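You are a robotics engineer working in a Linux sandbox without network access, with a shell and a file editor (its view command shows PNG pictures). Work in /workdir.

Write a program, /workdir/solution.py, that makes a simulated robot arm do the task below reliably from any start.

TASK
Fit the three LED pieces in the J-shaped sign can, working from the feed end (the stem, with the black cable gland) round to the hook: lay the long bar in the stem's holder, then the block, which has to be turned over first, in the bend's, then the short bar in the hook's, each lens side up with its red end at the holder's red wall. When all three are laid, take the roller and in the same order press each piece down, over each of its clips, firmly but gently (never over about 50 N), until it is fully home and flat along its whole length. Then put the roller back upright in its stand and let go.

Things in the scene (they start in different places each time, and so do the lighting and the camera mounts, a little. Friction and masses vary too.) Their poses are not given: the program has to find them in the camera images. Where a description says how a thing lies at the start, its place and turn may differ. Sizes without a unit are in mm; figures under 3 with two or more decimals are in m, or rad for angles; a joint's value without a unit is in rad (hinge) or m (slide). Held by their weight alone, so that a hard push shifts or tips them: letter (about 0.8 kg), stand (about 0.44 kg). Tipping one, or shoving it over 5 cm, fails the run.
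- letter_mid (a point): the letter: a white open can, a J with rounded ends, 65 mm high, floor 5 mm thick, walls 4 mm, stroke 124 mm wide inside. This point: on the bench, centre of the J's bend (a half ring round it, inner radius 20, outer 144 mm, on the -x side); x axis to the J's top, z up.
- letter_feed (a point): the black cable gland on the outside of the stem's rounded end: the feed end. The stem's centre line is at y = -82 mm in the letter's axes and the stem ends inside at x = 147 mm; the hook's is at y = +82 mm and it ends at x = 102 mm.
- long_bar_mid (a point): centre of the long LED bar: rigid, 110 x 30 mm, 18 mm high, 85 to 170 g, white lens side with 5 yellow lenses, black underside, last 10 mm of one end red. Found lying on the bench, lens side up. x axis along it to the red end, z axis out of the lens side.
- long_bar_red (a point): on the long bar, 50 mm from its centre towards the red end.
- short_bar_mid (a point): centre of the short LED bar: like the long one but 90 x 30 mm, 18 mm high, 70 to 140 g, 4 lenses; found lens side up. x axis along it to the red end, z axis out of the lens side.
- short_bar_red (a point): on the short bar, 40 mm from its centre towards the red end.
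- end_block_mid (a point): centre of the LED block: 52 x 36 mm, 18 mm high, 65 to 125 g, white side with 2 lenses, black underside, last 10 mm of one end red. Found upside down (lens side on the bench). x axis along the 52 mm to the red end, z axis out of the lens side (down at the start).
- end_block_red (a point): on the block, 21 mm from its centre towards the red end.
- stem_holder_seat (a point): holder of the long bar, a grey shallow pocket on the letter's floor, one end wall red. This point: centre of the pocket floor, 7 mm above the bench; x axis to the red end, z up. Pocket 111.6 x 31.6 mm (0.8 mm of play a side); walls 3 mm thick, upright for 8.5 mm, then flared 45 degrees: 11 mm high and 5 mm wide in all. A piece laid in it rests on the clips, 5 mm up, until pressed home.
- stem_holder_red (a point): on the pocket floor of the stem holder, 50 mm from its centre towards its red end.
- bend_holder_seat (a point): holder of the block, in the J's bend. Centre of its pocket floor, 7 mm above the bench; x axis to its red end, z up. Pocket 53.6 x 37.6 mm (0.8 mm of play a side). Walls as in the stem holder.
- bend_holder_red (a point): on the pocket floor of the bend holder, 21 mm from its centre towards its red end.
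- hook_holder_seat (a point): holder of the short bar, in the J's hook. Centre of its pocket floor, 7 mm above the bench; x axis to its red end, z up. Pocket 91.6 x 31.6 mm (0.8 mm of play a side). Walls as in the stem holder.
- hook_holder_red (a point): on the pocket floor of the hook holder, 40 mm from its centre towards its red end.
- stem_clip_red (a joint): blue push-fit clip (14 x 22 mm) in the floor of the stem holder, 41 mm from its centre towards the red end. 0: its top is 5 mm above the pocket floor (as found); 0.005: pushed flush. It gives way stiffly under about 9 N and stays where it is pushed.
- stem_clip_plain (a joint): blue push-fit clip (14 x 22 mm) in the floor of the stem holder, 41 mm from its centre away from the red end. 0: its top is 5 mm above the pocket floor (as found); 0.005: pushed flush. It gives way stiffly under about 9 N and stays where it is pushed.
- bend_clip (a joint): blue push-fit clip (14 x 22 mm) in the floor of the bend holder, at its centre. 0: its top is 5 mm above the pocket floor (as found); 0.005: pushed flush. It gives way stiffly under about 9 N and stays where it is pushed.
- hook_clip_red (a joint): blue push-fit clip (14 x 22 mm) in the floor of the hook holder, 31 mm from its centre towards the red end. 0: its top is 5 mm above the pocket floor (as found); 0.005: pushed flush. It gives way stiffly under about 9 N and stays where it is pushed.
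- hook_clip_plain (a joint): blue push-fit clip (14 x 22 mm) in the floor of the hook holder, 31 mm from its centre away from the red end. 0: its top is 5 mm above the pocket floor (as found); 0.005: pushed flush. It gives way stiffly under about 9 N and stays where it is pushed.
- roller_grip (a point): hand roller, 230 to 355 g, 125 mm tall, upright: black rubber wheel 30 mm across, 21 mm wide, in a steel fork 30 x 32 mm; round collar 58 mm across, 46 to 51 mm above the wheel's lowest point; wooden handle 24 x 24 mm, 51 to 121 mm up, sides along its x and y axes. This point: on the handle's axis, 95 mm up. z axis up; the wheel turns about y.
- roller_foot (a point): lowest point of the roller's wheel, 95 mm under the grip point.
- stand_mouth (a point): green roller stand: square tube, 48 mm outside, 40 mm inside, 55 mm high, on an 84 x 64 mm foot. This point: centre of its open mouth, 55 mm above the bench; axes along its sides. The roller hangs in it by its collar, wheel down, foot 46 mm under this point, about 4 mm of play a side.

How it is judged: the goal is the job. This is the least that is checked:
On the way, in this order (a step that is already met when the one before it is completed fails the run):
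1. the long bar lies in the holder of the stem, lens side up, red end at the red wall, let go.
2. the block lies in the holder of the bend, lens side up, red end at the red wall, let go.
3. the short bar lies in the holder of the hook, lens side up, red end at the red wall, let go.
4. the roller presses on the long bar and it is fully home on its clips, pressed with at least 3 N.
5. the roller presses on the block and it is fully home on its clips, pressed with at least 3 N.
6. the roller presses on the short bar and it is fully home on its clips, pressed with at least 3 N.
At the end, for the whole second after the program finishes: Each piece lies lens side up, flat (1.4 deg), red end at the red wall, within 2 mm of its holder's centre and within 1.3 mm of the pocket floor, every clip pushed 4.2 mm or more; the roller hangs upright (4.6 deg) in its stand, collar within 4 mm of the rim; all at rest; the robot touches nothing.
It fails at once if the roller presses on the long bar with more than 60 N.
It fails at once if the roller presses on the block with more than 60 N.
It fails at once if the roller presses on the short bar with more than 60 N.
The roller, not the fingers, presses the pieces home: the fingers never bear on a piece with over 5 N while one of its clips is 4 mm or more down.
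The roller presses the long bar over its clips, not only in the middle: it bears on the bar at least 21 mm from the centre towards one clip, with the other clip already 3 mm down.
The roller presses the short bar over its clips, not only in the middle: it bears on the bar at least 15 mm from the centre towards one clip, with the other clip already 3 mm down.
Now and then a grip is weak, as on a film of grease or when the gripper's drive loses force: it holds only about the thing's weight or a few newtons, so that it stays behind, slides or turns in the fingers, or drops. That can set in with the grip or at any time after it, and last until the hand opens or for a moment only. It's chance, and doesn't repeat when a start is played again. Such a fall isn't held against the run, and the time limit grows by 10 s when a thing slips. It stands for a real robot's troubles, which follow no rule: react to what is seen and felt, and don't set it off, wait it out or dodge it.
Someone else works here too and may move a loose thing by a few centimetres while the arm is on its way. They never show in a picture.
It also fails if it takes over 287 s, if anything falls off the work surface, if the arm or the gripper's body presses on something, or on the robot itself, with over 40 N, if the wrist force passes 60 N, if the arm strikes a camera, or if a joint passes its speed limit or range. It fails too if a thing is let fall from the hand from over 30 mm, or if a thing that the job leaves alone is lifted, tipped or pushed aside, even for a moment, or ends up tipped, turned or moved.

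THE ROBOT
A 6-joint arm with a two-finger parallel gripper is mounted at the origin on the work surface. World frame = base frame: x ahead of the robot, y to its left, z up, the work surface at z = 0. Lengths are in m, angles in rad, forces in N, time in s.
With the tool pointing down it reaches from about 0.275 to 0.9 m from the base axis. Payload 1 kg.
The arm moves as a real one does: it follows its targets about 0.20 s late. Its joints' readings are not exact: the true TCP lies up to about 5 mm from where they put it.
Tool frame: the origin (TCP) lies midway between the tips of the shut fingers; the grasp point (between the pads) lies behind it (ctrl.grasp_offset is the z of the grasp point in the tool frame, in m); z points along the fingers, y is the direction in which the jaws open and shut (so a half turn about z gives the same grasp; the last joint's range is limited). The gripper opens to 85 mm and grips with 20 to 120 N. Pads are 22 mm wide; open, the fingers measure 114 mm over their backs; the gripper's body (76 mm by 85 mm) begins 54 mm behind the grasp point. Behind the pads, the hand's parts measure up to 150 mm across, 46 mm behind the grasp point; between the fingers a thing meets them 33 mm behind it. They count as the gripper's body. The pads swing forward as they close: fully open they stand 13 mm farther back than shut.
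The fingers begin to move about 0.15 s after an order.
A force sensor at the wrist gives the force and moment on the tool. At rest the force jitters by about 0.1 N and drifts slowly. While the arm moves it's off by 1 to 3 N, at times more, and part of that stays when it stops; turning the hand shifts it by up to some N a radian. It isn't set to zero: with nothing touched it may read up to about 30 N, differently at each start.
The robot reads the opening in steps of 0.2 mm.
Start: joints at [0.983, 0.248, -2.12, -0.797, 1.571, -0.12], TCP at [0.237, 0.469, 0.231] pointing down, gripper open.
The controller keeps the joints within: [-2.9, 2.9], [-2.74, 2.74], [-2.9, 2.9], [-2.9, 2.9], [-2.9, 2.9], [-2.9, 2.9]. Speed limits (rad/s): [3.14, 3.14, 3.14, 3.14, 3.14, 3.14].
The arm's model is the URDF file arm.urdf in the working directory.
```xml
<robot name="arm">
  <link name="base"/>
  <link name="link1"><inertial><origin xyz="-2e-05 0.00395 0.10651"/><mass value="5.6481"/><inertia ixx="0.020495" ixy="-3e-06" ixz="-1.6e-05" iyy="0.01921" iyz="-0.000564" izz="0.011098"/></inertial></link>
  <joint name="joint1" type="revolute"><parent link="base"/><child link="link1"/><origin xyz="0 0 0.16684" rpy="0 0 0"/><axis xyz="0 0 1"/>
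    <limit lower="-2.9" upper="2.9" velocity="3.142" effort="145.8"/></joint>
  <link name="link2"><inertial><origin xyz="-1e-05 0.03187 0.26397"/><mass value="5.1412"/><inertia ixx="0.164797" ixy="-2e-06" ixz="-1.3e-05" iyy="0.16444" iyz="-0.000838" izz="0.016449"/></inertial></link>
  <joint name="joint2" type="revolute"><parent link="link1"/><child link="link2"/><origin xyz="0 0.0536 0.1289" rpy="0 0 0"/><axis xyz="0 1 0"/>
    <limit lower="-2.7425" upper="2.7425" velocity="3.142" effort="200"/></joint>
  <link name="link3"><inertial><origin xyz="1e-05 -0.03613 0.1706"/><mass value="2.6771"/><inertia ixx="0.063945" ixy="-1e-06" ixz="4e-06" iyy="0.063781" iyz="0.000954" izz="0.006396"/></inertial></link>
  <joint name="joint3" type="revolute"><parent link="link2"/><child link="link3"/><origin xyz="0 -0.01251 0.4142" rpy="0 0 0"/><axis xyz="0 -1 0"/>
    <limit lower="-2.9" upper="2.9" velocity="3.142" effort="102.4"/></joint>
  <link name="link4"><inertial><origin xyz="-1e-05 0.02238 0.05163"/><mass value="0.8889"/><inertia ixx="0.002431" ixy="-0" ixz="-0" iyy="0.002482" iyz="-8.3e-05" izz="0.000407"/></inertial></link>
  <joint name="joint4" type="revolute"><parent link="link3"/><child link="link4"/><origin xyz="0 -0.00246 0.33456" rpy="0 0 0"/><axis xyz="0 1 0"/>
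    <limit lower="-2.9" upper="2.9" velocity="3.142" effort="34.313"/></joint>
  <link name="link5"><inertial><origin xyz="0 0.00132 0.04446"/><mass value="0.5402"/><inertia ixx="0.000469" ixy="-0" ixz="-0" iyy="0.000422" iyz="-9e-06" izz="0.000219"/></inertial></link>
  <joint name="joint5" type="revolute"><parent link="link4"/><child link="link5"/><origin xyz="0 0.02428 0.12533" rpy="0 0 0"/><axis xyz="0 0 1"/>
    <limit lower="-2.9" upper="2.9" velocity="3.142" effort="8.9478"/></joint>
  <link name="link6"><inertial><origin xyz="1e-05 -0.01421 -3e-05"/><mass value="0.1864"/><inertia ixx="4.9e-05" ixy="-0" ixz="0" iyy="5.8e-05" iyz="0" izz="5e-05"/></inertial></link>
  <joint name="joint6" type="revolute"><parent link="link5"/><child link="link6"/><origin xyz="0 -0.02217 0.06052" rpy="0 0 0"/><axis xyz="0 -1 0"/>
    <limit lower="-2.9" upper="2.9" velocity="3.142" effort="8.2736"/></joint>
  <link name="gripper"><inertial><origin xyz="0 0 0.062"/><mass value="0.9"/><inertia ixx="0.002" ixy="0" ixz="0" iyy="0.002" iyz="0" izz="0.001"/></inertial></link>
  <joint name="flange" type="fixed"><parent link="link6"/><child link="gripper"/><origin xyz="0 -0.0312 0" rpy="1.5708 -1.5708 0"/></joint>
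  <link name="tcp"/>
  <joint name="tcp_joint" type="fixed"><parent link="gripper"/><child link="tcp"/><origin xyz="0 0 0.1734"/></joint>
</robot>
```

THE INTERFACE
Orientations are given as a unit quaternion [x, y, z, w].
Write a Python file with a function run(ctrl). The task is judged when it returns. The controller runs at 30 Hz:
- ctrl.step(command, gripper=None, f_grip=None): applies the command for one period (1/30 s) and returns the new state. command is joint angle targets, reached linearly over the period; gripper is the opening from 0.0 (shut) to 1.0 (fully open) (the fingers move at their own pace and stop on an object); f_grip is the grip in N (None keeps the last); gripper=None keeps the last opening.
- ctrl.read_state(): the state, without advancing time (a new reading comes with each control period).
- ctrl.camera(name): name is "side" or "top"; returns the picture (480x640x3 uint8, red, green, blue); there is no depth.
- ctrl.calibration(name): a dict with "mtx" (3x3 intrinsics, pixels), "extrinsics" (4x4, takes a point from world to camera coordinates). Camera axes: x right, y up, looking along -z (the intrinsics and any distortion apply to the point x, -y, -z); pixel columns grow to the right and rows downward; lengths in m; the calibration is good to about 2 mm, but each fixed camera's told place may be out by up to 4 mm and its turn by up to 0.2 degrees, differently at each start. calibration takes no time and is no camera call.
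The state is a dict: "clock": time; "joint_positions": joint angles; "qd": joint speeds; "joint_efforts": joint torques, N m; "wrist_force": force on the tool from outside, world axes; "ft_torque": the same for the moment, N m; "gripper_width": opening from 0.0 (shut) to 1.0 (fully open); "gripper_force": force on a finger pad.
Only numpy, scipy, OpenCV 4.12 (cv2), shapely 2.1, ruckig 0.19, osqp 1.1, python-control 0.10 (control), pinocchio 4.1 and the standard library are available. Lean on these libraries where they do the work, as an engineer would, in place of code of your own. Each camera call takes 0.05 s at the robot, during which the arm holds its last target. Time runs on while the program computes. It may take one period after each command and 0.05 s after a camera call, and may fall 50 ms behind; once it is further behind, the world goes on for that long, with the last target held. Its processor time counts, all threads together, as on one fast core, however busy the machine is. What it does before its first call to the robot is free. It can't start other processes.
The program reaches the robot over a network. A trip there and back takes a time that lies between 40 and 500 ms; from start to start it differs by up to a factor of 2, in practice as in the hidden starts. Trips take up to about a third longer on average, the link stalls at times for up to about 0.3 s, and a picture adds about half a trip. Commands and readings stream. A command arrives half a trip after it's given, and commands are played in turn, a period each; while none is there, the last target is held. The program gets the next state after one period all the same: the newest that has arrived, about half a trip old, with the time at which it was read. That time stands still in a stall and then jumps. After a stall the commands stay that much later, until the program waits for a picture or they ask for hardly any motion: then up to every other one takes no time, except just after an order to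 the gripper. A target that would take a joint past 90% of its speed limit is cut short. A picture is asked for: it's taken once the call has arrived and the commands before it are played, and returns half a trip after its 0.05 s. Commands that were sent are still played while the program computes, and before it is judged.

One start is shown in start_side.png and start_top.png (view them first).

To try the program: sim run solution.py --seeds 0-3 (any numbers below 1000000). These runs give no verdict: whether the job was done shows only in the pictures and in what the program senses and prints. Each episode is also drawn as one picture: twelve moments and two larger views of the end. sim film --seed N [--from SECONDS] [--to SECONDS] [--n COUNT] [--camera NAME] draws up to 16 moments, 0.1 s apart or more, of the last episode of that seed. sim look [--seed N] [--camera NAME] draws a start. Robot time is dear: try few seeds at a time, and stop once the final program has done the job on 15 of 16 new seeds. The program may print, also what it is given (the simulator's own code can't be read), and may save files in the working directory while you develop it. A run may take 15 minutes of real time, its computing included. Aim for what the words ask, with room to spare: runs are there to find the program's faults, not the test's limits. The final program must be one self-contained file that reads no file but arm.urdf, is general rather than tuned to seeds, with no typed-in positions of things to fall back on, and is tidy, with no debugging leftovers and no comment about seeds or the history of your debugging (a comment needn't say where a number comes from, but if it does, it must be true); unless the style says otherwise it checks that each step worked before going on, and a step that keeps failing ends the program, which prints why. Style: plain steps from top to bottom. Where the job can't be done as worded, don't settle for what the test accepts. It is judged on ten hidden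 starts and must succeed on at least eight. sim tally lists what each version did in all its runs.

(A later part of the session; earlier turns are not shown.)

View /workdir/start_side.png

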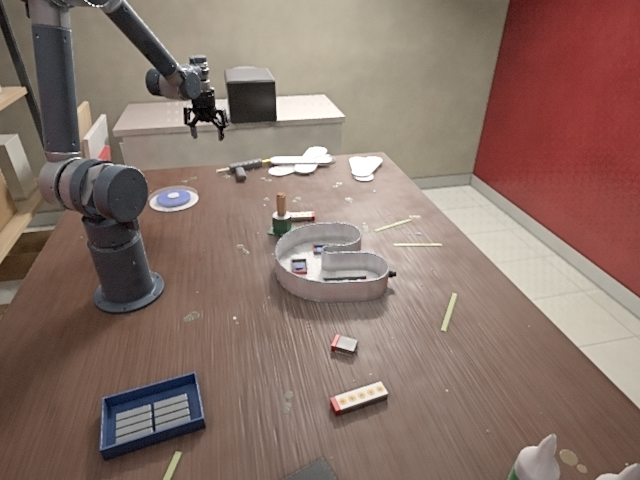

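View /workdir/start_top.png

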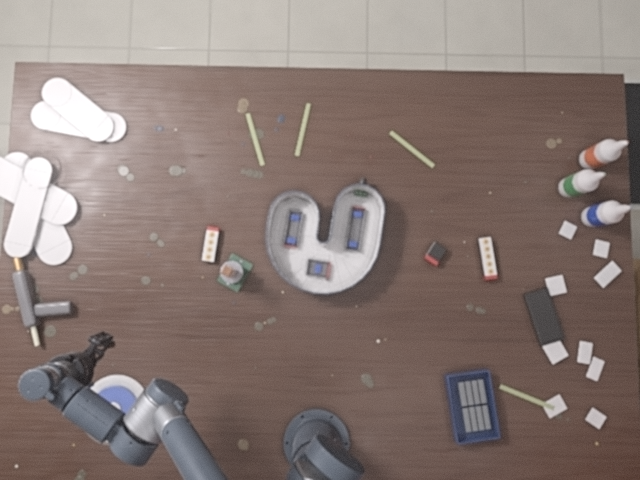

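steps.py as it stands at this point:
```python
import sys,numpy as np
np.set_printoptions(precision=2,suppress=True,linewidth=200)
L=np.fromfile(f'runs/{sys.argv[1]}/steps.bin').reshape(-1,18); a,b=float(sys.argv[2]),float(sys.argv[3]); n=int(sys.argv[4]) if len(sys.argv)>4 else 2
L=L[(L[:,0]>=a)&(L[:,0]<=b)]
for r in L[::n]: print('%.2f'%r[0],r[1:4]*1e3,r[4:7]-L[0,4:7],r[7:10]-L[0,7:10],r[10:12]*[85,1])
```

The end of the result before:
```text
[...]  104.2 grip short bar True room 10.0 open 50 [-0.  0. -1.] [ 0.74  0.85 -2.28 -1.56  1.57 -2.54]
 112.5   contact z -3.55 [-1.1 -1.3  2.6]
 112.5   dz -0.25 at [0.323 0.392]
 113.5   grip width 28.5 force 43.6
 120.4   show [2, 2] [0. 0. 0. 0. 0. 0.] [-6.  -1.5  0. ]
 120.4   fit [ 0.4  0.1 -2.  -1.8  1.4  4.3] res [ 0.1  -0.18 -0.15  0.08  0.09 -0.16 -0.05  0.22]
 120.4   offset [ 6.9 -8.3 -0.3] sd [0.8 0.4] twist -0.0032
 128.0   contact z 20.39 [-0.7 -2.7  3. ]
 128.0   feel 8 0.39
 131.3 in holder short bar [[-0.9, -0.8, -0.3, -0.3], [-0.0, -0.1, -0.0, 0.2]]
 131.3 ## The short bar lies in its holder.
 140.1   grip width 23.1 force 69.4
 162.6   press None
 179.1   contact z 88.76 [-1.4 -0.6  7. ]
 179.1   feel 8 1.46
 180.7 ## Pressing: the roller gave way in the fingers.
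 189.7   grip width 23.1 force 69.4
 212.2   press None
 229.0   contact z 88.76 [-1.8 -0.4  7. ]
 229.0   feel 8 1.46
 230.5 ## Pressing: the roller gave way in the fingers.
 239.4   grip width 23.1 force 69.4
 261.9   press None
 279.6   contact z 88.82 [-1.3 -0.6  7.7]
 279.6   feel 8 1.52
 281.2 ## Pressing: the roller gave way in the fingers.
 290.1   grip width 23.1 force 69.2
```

```bash
cd /workdir; python steps.py 16321 120.5 163 9 | cut -c1-90; echo; python steps.py 16321 212 218 10; grep -e letter runs/16321/log.txt runs/23598/log.txt | cut -d: -f2 | head -30; python steps.py 23598 191.6 192.8 1;  python steps.py 77634 9.9 10.8 1
```

```text
120.50 [443.98 -25.11  26.69] [0. 0. 0.] [0. 0. 0.] [34.5 43.8]
120.80 [443.98 -25.11  25.84] [0.1  0.04 0.12] [-0.01  0.02 -0.01] [34.5 43.8]
121.10 [443.99 -25.11  24.98] [ 0.08  0.11 -0.  ] [-0.01  0.01 -0.  ] [34.5 43.8]
121.40 [443.99 -25.11  24.12] [0.14 0.04 0.05] [ 0.01  0.01 -0.  ] [34.5 43.8]
121.70 [443.98 -25.11  23.25] [ 0.13  0.12 -0.02] [ 0.    0.   -0.01] [34.5 43.8]
122.00 [443.98 -25.15  22.56] [-1.16  0.19  2.42] [ 0.    0.22 -0.02] [34.5  44.05]
122.30 [444.08 -25.15  22.38] [-4.16  0.72  7.98] [ 0.11  0.76 -0.04] [34.5  44.67]
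122.60 [444.08 -25.15  22.38] [-4.12  0.86  7.98] [ 0.11  0.78 -0.05] [34.5  44.67]
122.90 [444.08 -25.16  22.38] [-4.13  0.75  8.04] [ 0.1   0.77 -0.05] [34.5  44.67]
123.20 [444.08 -25.16  22.39] [-4.14  0.77  8.14] [ 0.1   0.77 -0.04] [34.5  44.67]
123.49 [444.08 -25.15  22.39] [-4.2   0.8   8.06] [ 0.1   0.76 -0.05] [34.5  44.67]
123.79 [444.08 -25.15  22.38] [-4.23  0.74  8.03] [ 0.11  0.77 -0.04] [34.5  44.67]
124.10 [444.08 -25.16  22.38] [-4.21  0.85  7.99] [ 0.1   0.76 -0.04] [34.5  44.67]
124.40 [444.08 -25.15  22.38] [-4.18  0.71  7.99] [ 0.11  0.77 -0.03] [34.5  44.67]
124.70 [444.08 -25.15  22.39] [-4.11  0.73  8.11] [ 0.1   0.77 -0.03] [34.5  44.67]
125.00 [444.08 -25.15  22.38] [-4.18  0.78  8.11] [ 0.11  0.77 -0.05] [34.5  44.67]
125.29 [444.08 -25.15  22.38] [-4.13  0.75  8.1 ] [ 0.11  0.77 -0.04] [34.5  44.67]
125.60 [444.08 -25.16  22.38] [-4.27  0.71  8.07] [ 0.11  0.77 -0.05] [34.5  44.67]
125.90 [444.03 -25.17  22.59] [-1.58  0.42  1.29] [ 0.02  0.33 -0.02] [34.5  43.94]
126.20 [444.66 -25.05  25.71] [ 0.38 -0.31 -0.04] [-0.03  0.    0.  ] [34.5 43.8]
126.50 [442.31 -23.76  25.58] [ 0.18 -0.18 -0.14] [-0.02  0.   -0.01] [34.5 43.8]
126.79 [442.06 -23.59  25.58] [ 0.39 -0.21  0.  ] [ 0.   -0.01 -0.01] [34.5 43.8]
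127.10 [442.88 -23.69  26.13] [ 0.06 -0.02 -0.01] [-0.01 -0.01 -0.  ] [34.5 43.8]
127.40 [442.44 -23.6   25.43] [-0.02  0.02 -0.12] [-0.01  0.01 -0.01] [34.5 43.8]
127.70 [442.08 -23.54  24.51] [ 0.25 -0.16  0.05] [-0.03 -0.    0.  ] [34.5 43.8]
128.00 [441.93 -23.61  23.59] [ 0.19 -0.31  0.5 ] [-0.06  0.   -0.01] [34.5  43.82]
128.30 [441.99 -23.98  22.96] [ 0.22 -1.35  2.27] [-0.24 -0.02 -0.03] [34.5  44.04]
128.60 [442.22 -24.24  22.53] [-1.03 -2.58  4.65] [-0.46  0.21  0.  ] [34.5  44.31]
128.90 [442.42 -24.33  22.34] [-1.96 -3.07  7.22] [-0.49  0.43  0.02] [34.5 44.6]
129.20 [442.42 -24.33  22.34] [-2.   -3.09  7.23] [-0.49  0.43  0.02] [34.5 44.6]
129.50 [442.42 -24.33  22.34] [-1.91 -3.12  7.21] [-0.49  0.43  0.02] [34.5 44.6]
129.80 [442.42 -24.33  22.34] [-1.96 -3.16  7.3 ] [-0.5   0.43  0.02] [34.5 44.6]
130.10 [442.42 -24.33  22.34] [-2.01 -2.94  7.37] [-0.5   0.43  0.01] [34.5 44.6]
130.39 [442.42 -24.33  22.34] [-1.95 -3.21  7.24] [-0.5   0.43  0.01] [34.5 44.6]
130.70 [442.42 -24.33  22.34] [-1.94 -3.07  7.2 ] [-0.48  0.44  0.02] [34.5 44.6]
130.99 [442.42 -24.33  22.34] [-1.96 -2.97  7.21] [-0.51  0.44  0.03] [34.5 44.6]
131.18 [442.42 -24.33  22.34] [-1.9 -3.   7.3] [-0.5   0.45  0.02] [34.5 44.6]
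131.60 [442.42 -24.33  22.34] [-1.92 -3.1   7.29] [-0.5   0.42  0.01] [34.5 44.6]
131.88 [442.42 -24.33  22.34] [-1.88 -3.    7.32] [-0.5   0.44  0.01] [34.5 44.6]
132.17 [442.42 -24.33  22.34] [-1.96 -3.03  7.25] [-0.5   0.41  0.04] [34.5 44.6]
132.50 [442.42 -24.33  22.34] [-1.99 -3.04  7.19] [-0.5   0.44  0.02] [34.5 44.6]
132.80 [442.4  -22.81  24.32] [ 0.22  0.03 -0.02] [-0.02  0.   -0.01] [34.5 43.8]
133.10 [443.68 -24.83  25.52] [-0.04  0.07 -0.13] [-0.02 -0.    0.  ] [34.5 43.8]
133.40 [444.   -26.37  25.79] [ 0.21  0.22 -0.2 ] [ 0.   -0.    0.01] [34.5 43.8]
133.70 [444.16 -26.68  25.85] [ 0.1   0.19 -0.2 ] [-0.01  0.01 -0.01] [34.5 43.8]
134.00 [444.04 -26.69  25.46] [ 0.14  0.1  -0.11] [-0.01  0.03 -0.01] [34.5 43.8]
134.30 [443.89 -26.65  24.58] [ 0.18 -0.01 -0.07] [-0. -0. -0.] [34.5 43.8]
134.60 [444.05 -26.69  23.67] [ 0.07 -0.03 -0.  ] [-0.  0.  0.] [34.5 43.8]
134.90 [444.08 -26.72  22.8 ] [-0.1   0.25  0.7 ] [ 0.    0.05 -0.03] [34.5  43.84]
135.20 [444.2  -26.69  22.5 ] [-2.97  0.97  6.47] [ 0.12  0.59 -0.04] [34.5  44.51]
135.50 [444.22 -26.68  22.47] [-3.72  1.09  7.73] [ 0.15  0.74 -0.07] [34.5  44.65]
135.80 [444.22 -26.69  22.47] [-3.72  1.14  7.76] [ 0.16  0.72 -0.06] [34.5  44.65]
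136.10 [444.22 -26.69  22.46] [-3.76  1.15  7.76] [ 0.15  0.71 -0.06] [34.5  44.65]
136.40 [444.21 -26.69  22.46] [-3.66  1.17  7.75] [ 0.15  0.71 -0.06] [34.5  44.65]
136.70 [444.22 -26.68  22.46] [-3.69  1.13  7.81] [ 0.15  0.72 -0.06] [34.5  44.65]
137.00 [444.22 -26.69  22.47] [-3.77  1.22  7.77] [ 0.16  0.73 -0.05] [34.5  44.65]
137.30 [444.22 -26.68  22.46] [-3.66  1.17  7.8 ] [ 0.15  0.74 -0.07] [34.5  44.65]
137.60 [444.22 -26.69  22.47] [-3.71  1.22  7.7 ] [ 0.14  0.73 -0.07] [34.5  44.65]
137.90 [444.22 -26.69  22.47] [-3.67  1.14  7.78] [ 0.14  0.73 -0.08] [34.5  44.65]
138.20 [444.22 -26.69  22.47] [-3.73  1.14  7.74] [ 0.16  0.73 -0.05] [34.5  44.65]
138.50 [444.22 -26.69  22.47] [-3.7   1.16  7.78] [ 0.16  0.72 -0.05] [34.5  44.65]
138.80 [444.22 -26.69  22.47] [-3.73  1.31  7.69] [ 0.15  0.73 -0.08] [34.5  44.65]
139.10 [444.73 -26.87  24.78] [ 0.15  0.17 -0.16] [-0.    0.01  0.01] [34.5 43.8]
139.40 [444.79 -25.18  26.03] [ 0.29  0.03 -0.01] [-0.    0.01 -0.01] [34.5 43.8]
139.69 [444.1 -23.8  26. ] [ 0.13  0.13 -0.19] [-0.01  0.01  0.  ] [34.5 43.8]
140.00 [444.   -23.57  25.98] [ 0.08  0.08 -0.13] [-0.01  0.01 -0.  ] [34.5 43.8]
140.29 [443.83 -23.52  25.67] [ 0.32  0.08 -0.14] [-0.01 -0.   -0.01] [34.5 43.8]
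140.60 [443.57 -23.47  24.73] [ 0.12 -0.03 -0.02] [-0.01  0.01 -0.01] [34.5 43.8]
140.90 [443.39 -23.44  23.72] [0.08 0.03 0.05] [-0.01 -0.   -0.01] [34.5 43.8]
141.20 [443.46 -23.76  23.01] [ 0.18 -0.78  1.47] [-0.16 -0.01 -0.01] [34.5  43.93]
141.50 [443.69 -24.08  22.52] [-1.27 -1.57  4.67] [-0.29  0.29  0.01] [34.5  44.31]
141.80 [443.79 -24.1   22.44] [-3.39 -1.53  8.36] [-0.27  0.7  -0.02] [34.5  44.72]
142.10 [443.78 -24.1   22.43] [-3.36 -1.58  8.33] [-0.28  0.71 -0.02] [34.5  44.72]
142.40 [443.79 -24.1   22.44] [-3.41 -1.57  8.44] [-0.28  0.7  -0.02] [34.5  44.72]
142.70 [443.79 -24.1   22.44] [-3.43 -1.5   8.34] [-0.29  0.71 -0.02] [34.5  44.72]
143.00 [443.78 -24.1   22.44] [-3.46 -1.61  8.43] [-0.28  0.71 -0.01] [34.5  44.72]
143.30 [443.79 -24.1   22.44] [-3.47 -1.62  8.34] [-0.28  0.7  -0.02] [34.5  44.72]
143.60 [443.79 -24.1   22.43] [-3.46 -1.54  8.41] [-0.29  0.7  -0.02] [34.5  44.72]
143.90 [443.79 -24.1   22.44] [-3.43 -1.66  8.34] [-0.27  0.7  -0.02] [34.5  44.72]
144.20 [443.78 -24.1   22.43] [-3.45 -1.62  8.38] [-0.28  0.7  -0.02] [34.5  44.72]
144.49 [443.79 -24.1   22.44] [-3.31 -1.6   8.37] [-0.29  0.69 -0.01] [34.5  44.72]
144.80 [443.79 -24.1   22.44] [-3.49 -1.5   8.49] [-0.28  0.69 -0.02] [34.5  44.72]
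145.10 [443.78 -24.1   22.43] [-3.43 -1.51  8.43] [-0.29  0.71 -0.03] [34.5  44.72]
145.40 [444.   -23.43  23.38] [ 0.47 -0.71  0.65] [-0.15 -0.02 -0.01] [34.5  43.85]
145.70 [443.96 -23.98  25.64] [-0.09  0.13 -0.11] [-0.02  0.01 -0.01] [34.5 43.8]
146.00 [442.55 -26.14  25.74] [ 0.31  0.12 -0.04] [-0.01  0.   -0.  ] [34.5 43.8]
146.30 [442.34 -26.67  25.75] [ 0.14  0.18 -0.14] [ 0.   -0.   -0.01] [34.5 43.8]
146.60 [442.95 -26.86  26.21] [0.28 0.22 0.05] [ 0.01  0.   -0.  ] [34.5 43.8]
146.90 [442.44 -26.77  25.31] [0.2  0.29 0.07] [-0.   -0.   -0.01] [34.5 43.8]
147.20 [442.16 -26.71  24.35] [ 0.27  0.3  -0.11] [-0. -0. -0.] [34.5 43.8]
147.50 [441.88 -26.71  23.32] [ 0.24  0.22 -0.02] [-0.   -0.01  0.  ] [34.5 43.8]
147.80 [442.07 -26.6   22.5 ] [-0.1   0.54  1.44] [ 0.08  0.07 -0.02] [34.5  43.94]
148.10 [442.51 -26.48  22.06] [-1.65  2.    5.08] [ 0.23  0.41 -0.08] [34.5  44.34]
148.40 [442.69 -26.43  21.87] [-2.39  2.66  7.41] [ 0.32  0.58 -0.09] [34.5 44.6]
148.53 [442.7  -26.43  21.86] [-2.39  2.64  7.36] [ 0.31  0.6  -0.11] [34.5  44.61]
149.00 [442.7  -26.43  21.86] [-2.51  2.73  7.45] [ 0.32  0.59 -0.11] [34.5  44.61]
149.29 [442.7  -26.43  21.86] [-2.48  2.75  7.39] [ 0.31  0.6  -0.1 ] [34.5  44.61]
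149.60 [442.7  -26.43  21.86] [-2.37  2.75  7.39] [ 0.32  0.6  -0.1 ] [34.5  44.61]
149.90 [442.7  -26.43  21.86] [-2.43  2.69  7.37] [ 0.32  0.59 -0.1 ] [34.5  44.61]
150.20 [442.7  -26.43  21.86] [-2.47  2.77  7.46] [ 0.33  0.6  -0.1 ] [34.5  44.61]
150.49 [442.7  -26.43  21.86] [-2.36  2.8   7.38] [ 0.32  0.6  -0.1 ] [34.5  44.61]
150.80 [442.7  -26.43  21.86] [-2.42  2.71  7.47] [ 0.32  0.6  -0.09] [34.5  44.61]
151.10 [442.7  -26.43  21.86] [-2.42  2.68  7.4 ] [ 0.32  0.59 -0.09] [34.5  44.61]
151.40 [442.7  -26.43  21.86] [-2.39  2.65  7.39] [ 0.32  0.59 -0.09] [34.5  44.61]
151.70 [442.78 -26.51  22.16] [-1.4   2.14  3.37] [ 0.27  0.3  -0.06] [34.5  44.18]
151.99 [442.67 -27.14  24.43] [-0.07  0.01 -0.14] [-0.02  0.04 -0.01] [34.5 43.8]
152.30 [445.13 -24.43  25.24] [ 0.21  0.17 -0.07] [-0.   -0.01 -0.02] [34.5 43.8]
152.60 [445.43 -23.59  25.33] [ 0.1   0.01 -0.04] [-0.    0.01  0.01] [34.5 43.8]
152.90 [445.67 -23.49  25.39] [ 0.13  0.18 -0.22] [-0.01 -0.01 -0.01] [34.5 43.8]
153.19 [445.3  -23.39  24.64] [ 0.1   0.09 -0.01] [-0.01  0.   -0.  ] [34.5 43.8]
153.50 [445.26 -23.45  23.91] [-0.95  0.03  1.85] [-0.02  0.21 -0.03] [34.5  44.01]
153.80 [445.32 -23.47  23.59] [-4.95  0.84  8.24] [ 0.07  0.91 -0.05] [34.5  44.69]
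154.10 [445.32 -23.46  23.58] [-5.04  0.75  8.5 ] [ 0.07  0.95 -0.05] [34.5  44.71]
154.40 [445.32 -23.46  23.58] [-5.02  0.77  8.42] [ 0.07  0.96 -0.06] [34.5  44.71]
154.70 [445.32 -23.47  23.58] [-5.04  0.78  8.4 ] [ 0.08  0.97 -0.06] [34.5  44.71]
155.00 [445.32 -23.47  23.58] [-4.99  0.75  8.37] [ 0.08  0.96 -0.06] [34.5  44.71]
155.30 [445.32 -23.47  23.58] [-5.06  0.8   8.44] [ 0.07  0.96 -0.04] [34.5  44.71]
155.60 [445.32 -23.47  23.58] [-5.09  0.79  8.33] [ 0.08  0.95 -0.06] [34.5  44.71]
155.90 [445.32 -23.47  23.58] [-5.02  0.71  8.42] [ 0.08  0.96 -0.06] [34.5  44.71]
156.20 [445.32 -23.47  23.58] [-4.94  0.85  8.38] [ 0.07  0.96 -0.05] [34.5  44.71]
156.50 [445.32 -23.47  23.58] [-5.05  0.77  8.45] [ 0.07  0.95 -0.05] [34.5  44.71]
156.80 [445.33 -23.47  23.58] [-5.04  0.9   8.44] [ 0.06  0.95 -0.06] [34.5  44.71]
157.10 [445.32 -23.46  23.58] [-5.08  0.82  8.47] [ 0.07  0.96 -0.05] [34.5  44.71]
157.40 [445.32 -23.46  23.58] [-5.01  0.81  8.42] [ 0.07  0.95 -0.05] [34.5  44.71]
157.70 [445.32 -23.47  23.58] [-5.03  0.78  8.46] [ 0.07  0.97 -0.06] [34.5  44.71]
158.00 [445.32 -23.47  23.58] [-4.93  0.81  8.32] [ 0.06  0.94 -0.06] [34.5  44.71]
158.30 [446.58 -23.48  26.63] [0.57 0.01 0.29] [-0.   -0.01 -0.01] [34.5  43.79]
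158.60 [442.59 -24.05  26.57] [0.09 0.22 0.01] [-0.02 -0.   -0.01] [34.5 43.8]
158.90 [442.42 -24.93  26.98] [0.38 0.29 0.12] [ 0.    0.   -0.02] [34.5 43.8]
159.20 [442.74 -25.13  27.3 ] [ 0.42  0.42 -0.01] [-0.01  0.   -0.01] [34.5 43.8]
159.50 [442.99 -25.26  27.52] [0.16 0.31 0.08] [-0.02  0.   -0.02] [34.5 43.8]
159.80 [442.55 -25.21  26.79] [0.23 0.17 0.08] [-0.01 -0.01 -0.01] [34.5 43.8]
160.10 [442.11 -25.14  25.74] [0.28 0.16 0.13] [ 0.    0.   -0.01] [34.5 43.8]
160.40 [441.87 -25.08  24.73] [0.37 0.12 0.17] [-0.02  0.   -0.  ] [34.5 43.8]
160.69 [441.63 -25.04  23.73] [0.35 0.24 0.15] [-0.01  0.01 -0.  ] [34.5 43.8]
160.97 [442.14 -25.15  22.95] [0.23 0.25 0.19] [-0.    0.01 -0.01] [34.5 43.8]
161.30 [442.35 -25.18  22.22] [0.28 0.1  0.  ] [ 0.    0.01 -0.01] [34.5 43.8]
161.59 [442.38 -25.19  21.59] [0.15 0.15 0.09] [-0.01  0.   -0.02] [34.5 43.8]
161.90 [442.39 -25.19  20.74] [0.11 0.3  0.16] [-0.01 -0.   -0.01] [34.5 43.8]
162.20 [442.39 -25.19  19.89] [0.35 0.15 0.1 ] [-0.   -0.   -0.01] [34.5 43.8]
162.50 [442.39 -25.19  19.05] [0.21 0.16 0.14] [-0.01  0.   -0.02] [34.5  43.81]
162.80 [442.93 -25.29  18.99] [-1.32  0.42  6.03] [ 0.05  0.33 -0.02] [34.5  44.45]

212.03 [ 462.35 -102.23  108.72] [0. 0. 0.] [0. 0. 0.] [23.11 69.1 ]
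212.36 [ 462.34 -102.26  106.74] [0.23 0.32 0.15] [0.01 0.   0.01] [23.11 69.1 ]
212.68 [ 462.34 -102.28  104.85] [-0.04  0.01  0.1 ] [0.01 0.01 0.  ] [23.11 69.1 ]
213.03 [ 462.35 -102.27  102.84] [0.24 0.07 0.17] [ 0.01 -0.01 -0.01] [23.11 69.1 ]
213.36 [ 462.35 -102.27  100.88] [0.21 0.17 0.08] [ 0.02 -0.02  0.  ] [23.11 69.1 ]
213.69 [ 462.34 -102.27   98.93] [-0.    0.11  0.07] [ 0.01 -0.   -0.01] [23.11 69.1 ]
214.02 [ 462.35 -102.27   97.01] [ 0.5   0.22 -0.03] [0. 0. 0.] [23.11 69.1 ]
214.36 [ 462.35 -102.27   95.01] [0.33 0.1  0.03] [ 0.01 -0.01 -0.01] [23.11 69.1 ]
214.69 [ 462.36 -102.28   93.05] [0.26 0.04 0.18] [ 0.01 -0.01 -0.  ] [23.11 69.1 ]
215.03 [ 462.35 -102.27   91.09] [0.11 0.1  0.31] [ 0.01  0.   -0.  ] [23.11 69.1 ]
215.30 [ 462.35 -102.27   89.48] [0.13 0.09 0.04] [ 0.01 -0.   -0.01] [23.11 69.1 ]
215.69 [ 462.35 -102.27   87.62] [ 0.13  0.07 -0.03] [ 0.02 -0.01 -0.  ] [23.11 69.1 ]
216.03 [ 462.34 -102.27   86.16] [ 0.16 -0.09 -0.09] [0.01 0.   0.  ] [23.11 69.1 ]
216.36 [ 462.36 -102.28   84.18] [0.22 0.01 0.03] [ 0.02 -0.    0.02] [23.11 69.1 ]
216.69 [ 463.87 -102.3    83.56] [-0.12  1.21  7.41] [0.3  0.11 0.  ] [23.11 69.81]
217.03 [ 464.17 -102.31   83.51] [-0.32  1.47  9.3 ] [0.36 0.11 0.01] [23.11 70.05]
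217.36 [ 464.17 -102.31   83.51] [-0.29  1.4   9.25] [0.36 0.11 0.  ] [23.11 70.05]
217.69 [ 464.17 -102.31   83.51] [-0.33  1.45  9.32] [0.36 0.11 0.01] [23.11 70.05]
   0.0 letter True [525.  -22.3] 3.15
   6.2 letter True [525.1 -22.3] 3.18
  38.9 letter True [525.2 -22.9] 3.21
  38.9 letter True [525.3 -22.8] 3.12
  57.6 letter True [525.4 -22.7] 3.1
  78.5 letter True [525.4 -22.7] 3.11
 101.1 letter True [525.4 -22.8] 3.13
 166.3 letter True [525.4 -22.5] 3.07
 166.3 letter True [525.4 -22.6] 3.04
 194.1 letter True [525.5 -22.6] 2.97
 195.8 letter True [525.5 -22.7] 2.98
 206.2 letter True [525.6 -22.7] 2.99
 228.3 letter True [525.5 -22.7] 3.02
 246.8 letter True [525.5 -22.6] 2.98
 257.3 letter True [525.6 -22.7] 3.01
 279.2 letter True [525.5 -22.7] 3.02
   0.0 letter True [549.7  83.6] -13.85
   7.1 letter True [549.7  83.6] -13.85
  32.9 letter True [549.4  85.1] -13.52
  32.9 letter True [549.5  85.2] -13.66
  53.9 letter True [549.5  85.1] -13.65
  75.9 letter True [549.6  85.1] -13.64
 107.0 letter True [549.6  85.2] -13.62
 107.0 letter True [549.5  85.1] -13.62
 132.7 letter True [549.5  85.1] -13.63
 134.5 letter True [549.5  85.1] -13.62
 144.3 letter True [549.5  85.1] -13.61
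 166.5 letter True [549.5  85.1] -13.63
 183.9 letter True [549.5  85.1] -13.63
 193.5 letter True [549.5  85.1] -13.64
191.60 [ 430.66 -241.96  150.39] [0. 0. 0.] [0. 0. 0.] [23.11 69.68]
191.63 [ 430.68 -242.01  154.38] [-0.64  0.24  0.04] [-0.01 -0.   -0.01] [23.11 69.68]
191.66 [ 430.64 -242.05  156.83] [-0.09 -0.23  0.47] [-0.03  0.01 -0.01] [23.11 69.68]
191.69 [ 430.56 -241.97  159.4 ] [0.13 0.35 0.46] [-0.02  0.02 -0.01] [23.11 69.68]
191.72 [ 430.48 -241.85  161.27] [ 0.   -0.01  0.15] [0.   0.02 0.  ] [23.11 69.68]
191.77 [ 430.49 -241.91  162.95] [ 0.01  0.23 -0.33] [ 0.    0.03 -0.02] [23.11 69.68]
191.80 [ 430.6  -242.06  163.98] [-0.02  0.26 -0.36] [-0.02  0.02 -0.  ] [23.11 69.68]
191.83 [ 430.8  -242.16  164.77] [-0.27  0.02 -0.39] [-0.01  0.   -0.01] [23.11 69.68]
191.87 [ 430.98 -242.24  165.38] [-0.21 -0.21 -0.62] [-0.04  0.01  0.01] [23.11 69.68]
191.90 [ 431.24 -242.06  165.83] [-0.35 -0.43 -0.81] [-0.09  0.04 -0.01] [23.11 69.68]
191.93 [ 431.59 -241.57  166.11] [-0.55 -0.14 -0.64] [-0.07  0.04 -0.01] [23.11 69.68]
191.97 [ 432.41 -240.09  166.48] [-0.71 -0.75 -0.65] [-0.09  0.05  0.  ] [23.11 69.68]
192.00 [ 433.4  -238.19  166.76] [-1.28 -0.83 -0.77] [-0.12  0.06  0.  ] [23.11 69.68]
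192.03 [ 434.91 -235.53  167.14] [-0.9  -0.91 -0.86] [-0.15  0.02  0.  ] [23.11 69.45]
192.07 [ 437.01 -232.05  167.7 ] [-0.35 -1.11 -0.7 ] [-0.14  0.07 -0.  ] [23.11 69.46]
192.09 [ 438.9  -228.79  168.19] [ 0.17 -0.82 -0.87] [-0.15  0.04 -0.02] [23.11 69.46]
192.13 [ 442.3  -221.82  168.85] [ 0.14 -0.95 -0.14] [-0.17 -0.01 -0.01] [23.58 26.21]
192.17 [ 444.91 -214.65  168.95] [-0.64 -1.22  0.46] [-0.15  0.    0.01] [23.58 21.52]
192.20 [ 447.48 -206.13  168.71] [ 0.16 -0.63 -0.15] [-0.12  0.01 -0.01] [23.74 20.44]
192.23 [ 449.81 -196.45  168.09] [-0.01 -1.18 -0.52] [-0.19  0.05  0.  ] [23.11 71.26]
192.26 [ 451.91 -188.26  167.78] [-0.13 -0.82 -1.13] [-0.06  0.03 -0.01] [23.11 71.26]
192.30 [ 455.83 -173.76  167.79] [ 0.52 -0.48 -1.02] [-0.09  0.    0.  ] [23.11 71.26]
192.33 [ 459.04 -161.37  168.01] [ 0.83 -0.21 -0.72] [-0.12 -0.01  0.01] [23.11 71.26]
192.36 [ 461.34 -151.5   168.17] [ 0.42 -0.77 -0.54] [-0.1  -0.04 -0.01] [23.11 71.26]
192.40 [ 464.67 -134.13  168.27] [ 0.29 -0.2  -0.73] [-0.07 -0.04 -0.  ] [23.11 71.26]
192.43 [ 466.82 -119.68  168.26] [ 1.05 -0.11 -0.17] [-0.02 -0.06 -0.  ] [23.11 71.26]
192.46 [ 468.14 -108.68  168.24] [ 0.31 -0.26 -1.4 ] [-0.02 -0.04  0.01] [23.11 71.26]
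192.50 [469.85 -90.02 168.25] [ 0.43 -0.01 -0.88] [ 0.   -0.05 -0.01] [23.11 71.26]
192.53 [470.72 -74.95 168.28] [ 0.8  -0.45 -0.49] [ 0.01 -0.06  0.  ] [23.11 71.26]
192.57 [471.11 -59.82 168.32] [1.41 0.25 0.04] [ 0.01 -0.05  0.  ] [23.11 71.26]
192.59 [471.09 -48.48 168.35] [ 1.72 -0.28 -0.19] [ 0.01 -0.06  0.01] [23.11 71.26]
192.63 [470.42 -29.66 168.37] [ 0.47 -0.8  -0.18] [ 0.04 -0.05  0.01] [23.11 71.26]
192.66 [469.66 -18.53 168.38] [ 0.43 -0.21 -1.12] [ 0.04 -0.05 -0.  ] [23.11 71.26]
192.70 [467.84  -0.46 168.39] [-0.16  1.35  0.07] [ 0.07 -0.03 -0.01] [23.11 71.26]
192.72 [466.45  10.   168.4 ] [0.83 0.72 0.28] [ 0.09 -0.02 -0.  ] [23.11 71.26]
192.77 [463.76  26.57 168.4 ] [ 1.86  1.66 -0.08] [ 0.11 -0.03 -0.01] [23.11 71.26]
192.79 [461.97  35.91 168.41] [ 1.09  1.38 -0.65] [ 0.12 -0.01  0.  ] [23.11 71.26]
9.93 [ 499.37 -329.18    8.34] [0. 0. 0.] [0. 0. 0.] [28.49 42.98]
9.96 [ 499.37 -329.09    8.37] [ 0.17 -0.42 -3.12] [ 0.05 -0.01 -0.01] [28.49 42.44]
9.99 [ 499.37 -329.06    8.36] [ 0.27  0.01 -1.54] [ 0.13 -0.05 -0.01] [28.49 42.64]
10.03 [ 499.29 -329.04    8.36] [ 0.49 -0.46 -2.39] [ 0.04 -0.05  0.  ] [28.49 42.52]
10.06 [ 499.23 -329.      8.35] [-0.01 -0.22 -1.41] [0.07 0.02 0.04] [28.49 42.49]
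10.09 [ 499.21 -328.98    8.35] [ 0.53 -0.3  -2.29] [ 0.07 -0.06 -0.  ] [28.49 42.5 ]
10.12 [ 499.17 -328.96    8.32] [ 0.66 -0.45 -2.79] [ 0.06 -0.06  0.  ] [28.96 33.6 ]
10.16 [ 498.99 -328.84    8.17] [ 0.37 -0.66 -2.28] [ 0.02 -0.05 -0.01] [29.59 10.52]
10.19 [ 498.96 -328.78    8.13] [ 0.46 -0.27 -2.68] [ 0.07 -0.05 -0.01] [29.75  4.43]
10.22 [ 498.96 -328.78    8.13] [ 0.42 -0.35 -2.48] [ 0.08 -0.05 -0.  ] [29.75  3.28]
10.26 [ 498.95 -328.78    8.13] [ 0.5  -0.37 -2.57] [ 0.05 -0.06 -0.01] [29.75  3.26]
10.30 [ 498.92 -328.73    8.18] [ 0.65 -0.48 -2.64] [ 0.07 -0.04 -0.  ] [29.75  3.1 ]
10.32 [ 498.87 -328.66    8.27] [ 0.64 -0.42 -2.72] [ 0.09 -0.07 -0.  ] [29.75  3.06]
10.37 [ 498.76 -328.51    8.67] [ 0.56 -0.29 -2.85] [ 0.1  -0.06 -0.03] [29.75  3.  ]
10.39 [ 498.67 -328.39    9.14] [ 0.56 -0.13 -3.08] [ 0.12 -0.07 -0.  ] [29.75  2.94]
10.43 [ 498.5  -328.27   10.19] [ 0.46 -0.14 -3.12] [ 0.11 -0.08  0.01] [29.75  2.78]
10.45 [ 498.38 -328.2    11.42] [ 0.45 -0.04 -2.84] [ 0.12 -0.07 -0.  ] [29.75  2.59]
10.49 [ 498.26 -328.1    14.5 ] [ 0.88 -0.3  -3.72] [ 0.1  -0.05  0.01] [29.75  1.93]
10.53 [ 498.26 -328.12   18.05] [ 0.4  -0.5  -3.41] [ 0.13 -0.03 -0.01] [29.59  0.  ]
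10.56 [ 498.33 -328.29   22.61] [ 0.04 -0.77 -3.99] [ 0.11 -0.01 -0.  ] [24.69  0.  ]
10.59 [ 498.49 -328.53   28.01] [ 0.7  -0.42 -3.29] [ 0.08  0.   -0.01] [19.31  0.  ]
10.62 [ 498.73 -328.64   34.07] [ 1.22 -0.55 -3.87] [ 0.08 -0.01  0.  ] [13.93  0.  ]
10.66 [ 498.91 -328.71   40.66] [-0.21 -0.47 -2.83] [ 0.1  -0.02  0.  ] [8.7 0. ]
10.69 [ 499.05 -328.85   47.7 ] [ 0.01 -0.97 -2.68] [ 0.09 -0.    0.01] [3.32 0.  ]
10.72 [ 499.21 -329.04   55.06] [-0.28 -0.23 -2.95] [ 0.09 -0.   -0.  ] [0.32 0.  ]
10.76 [ 499.54 -329.29   62.58] [-0.56  0.55 -2.84] [ 0.1 -0.  -0. ] [0. 0.]
10.79 [ 500.28 -329.76   69.71] [-0.3   0.8  -1.22] [ 0.1  -0.01 -0.01] [0. 0.]
```

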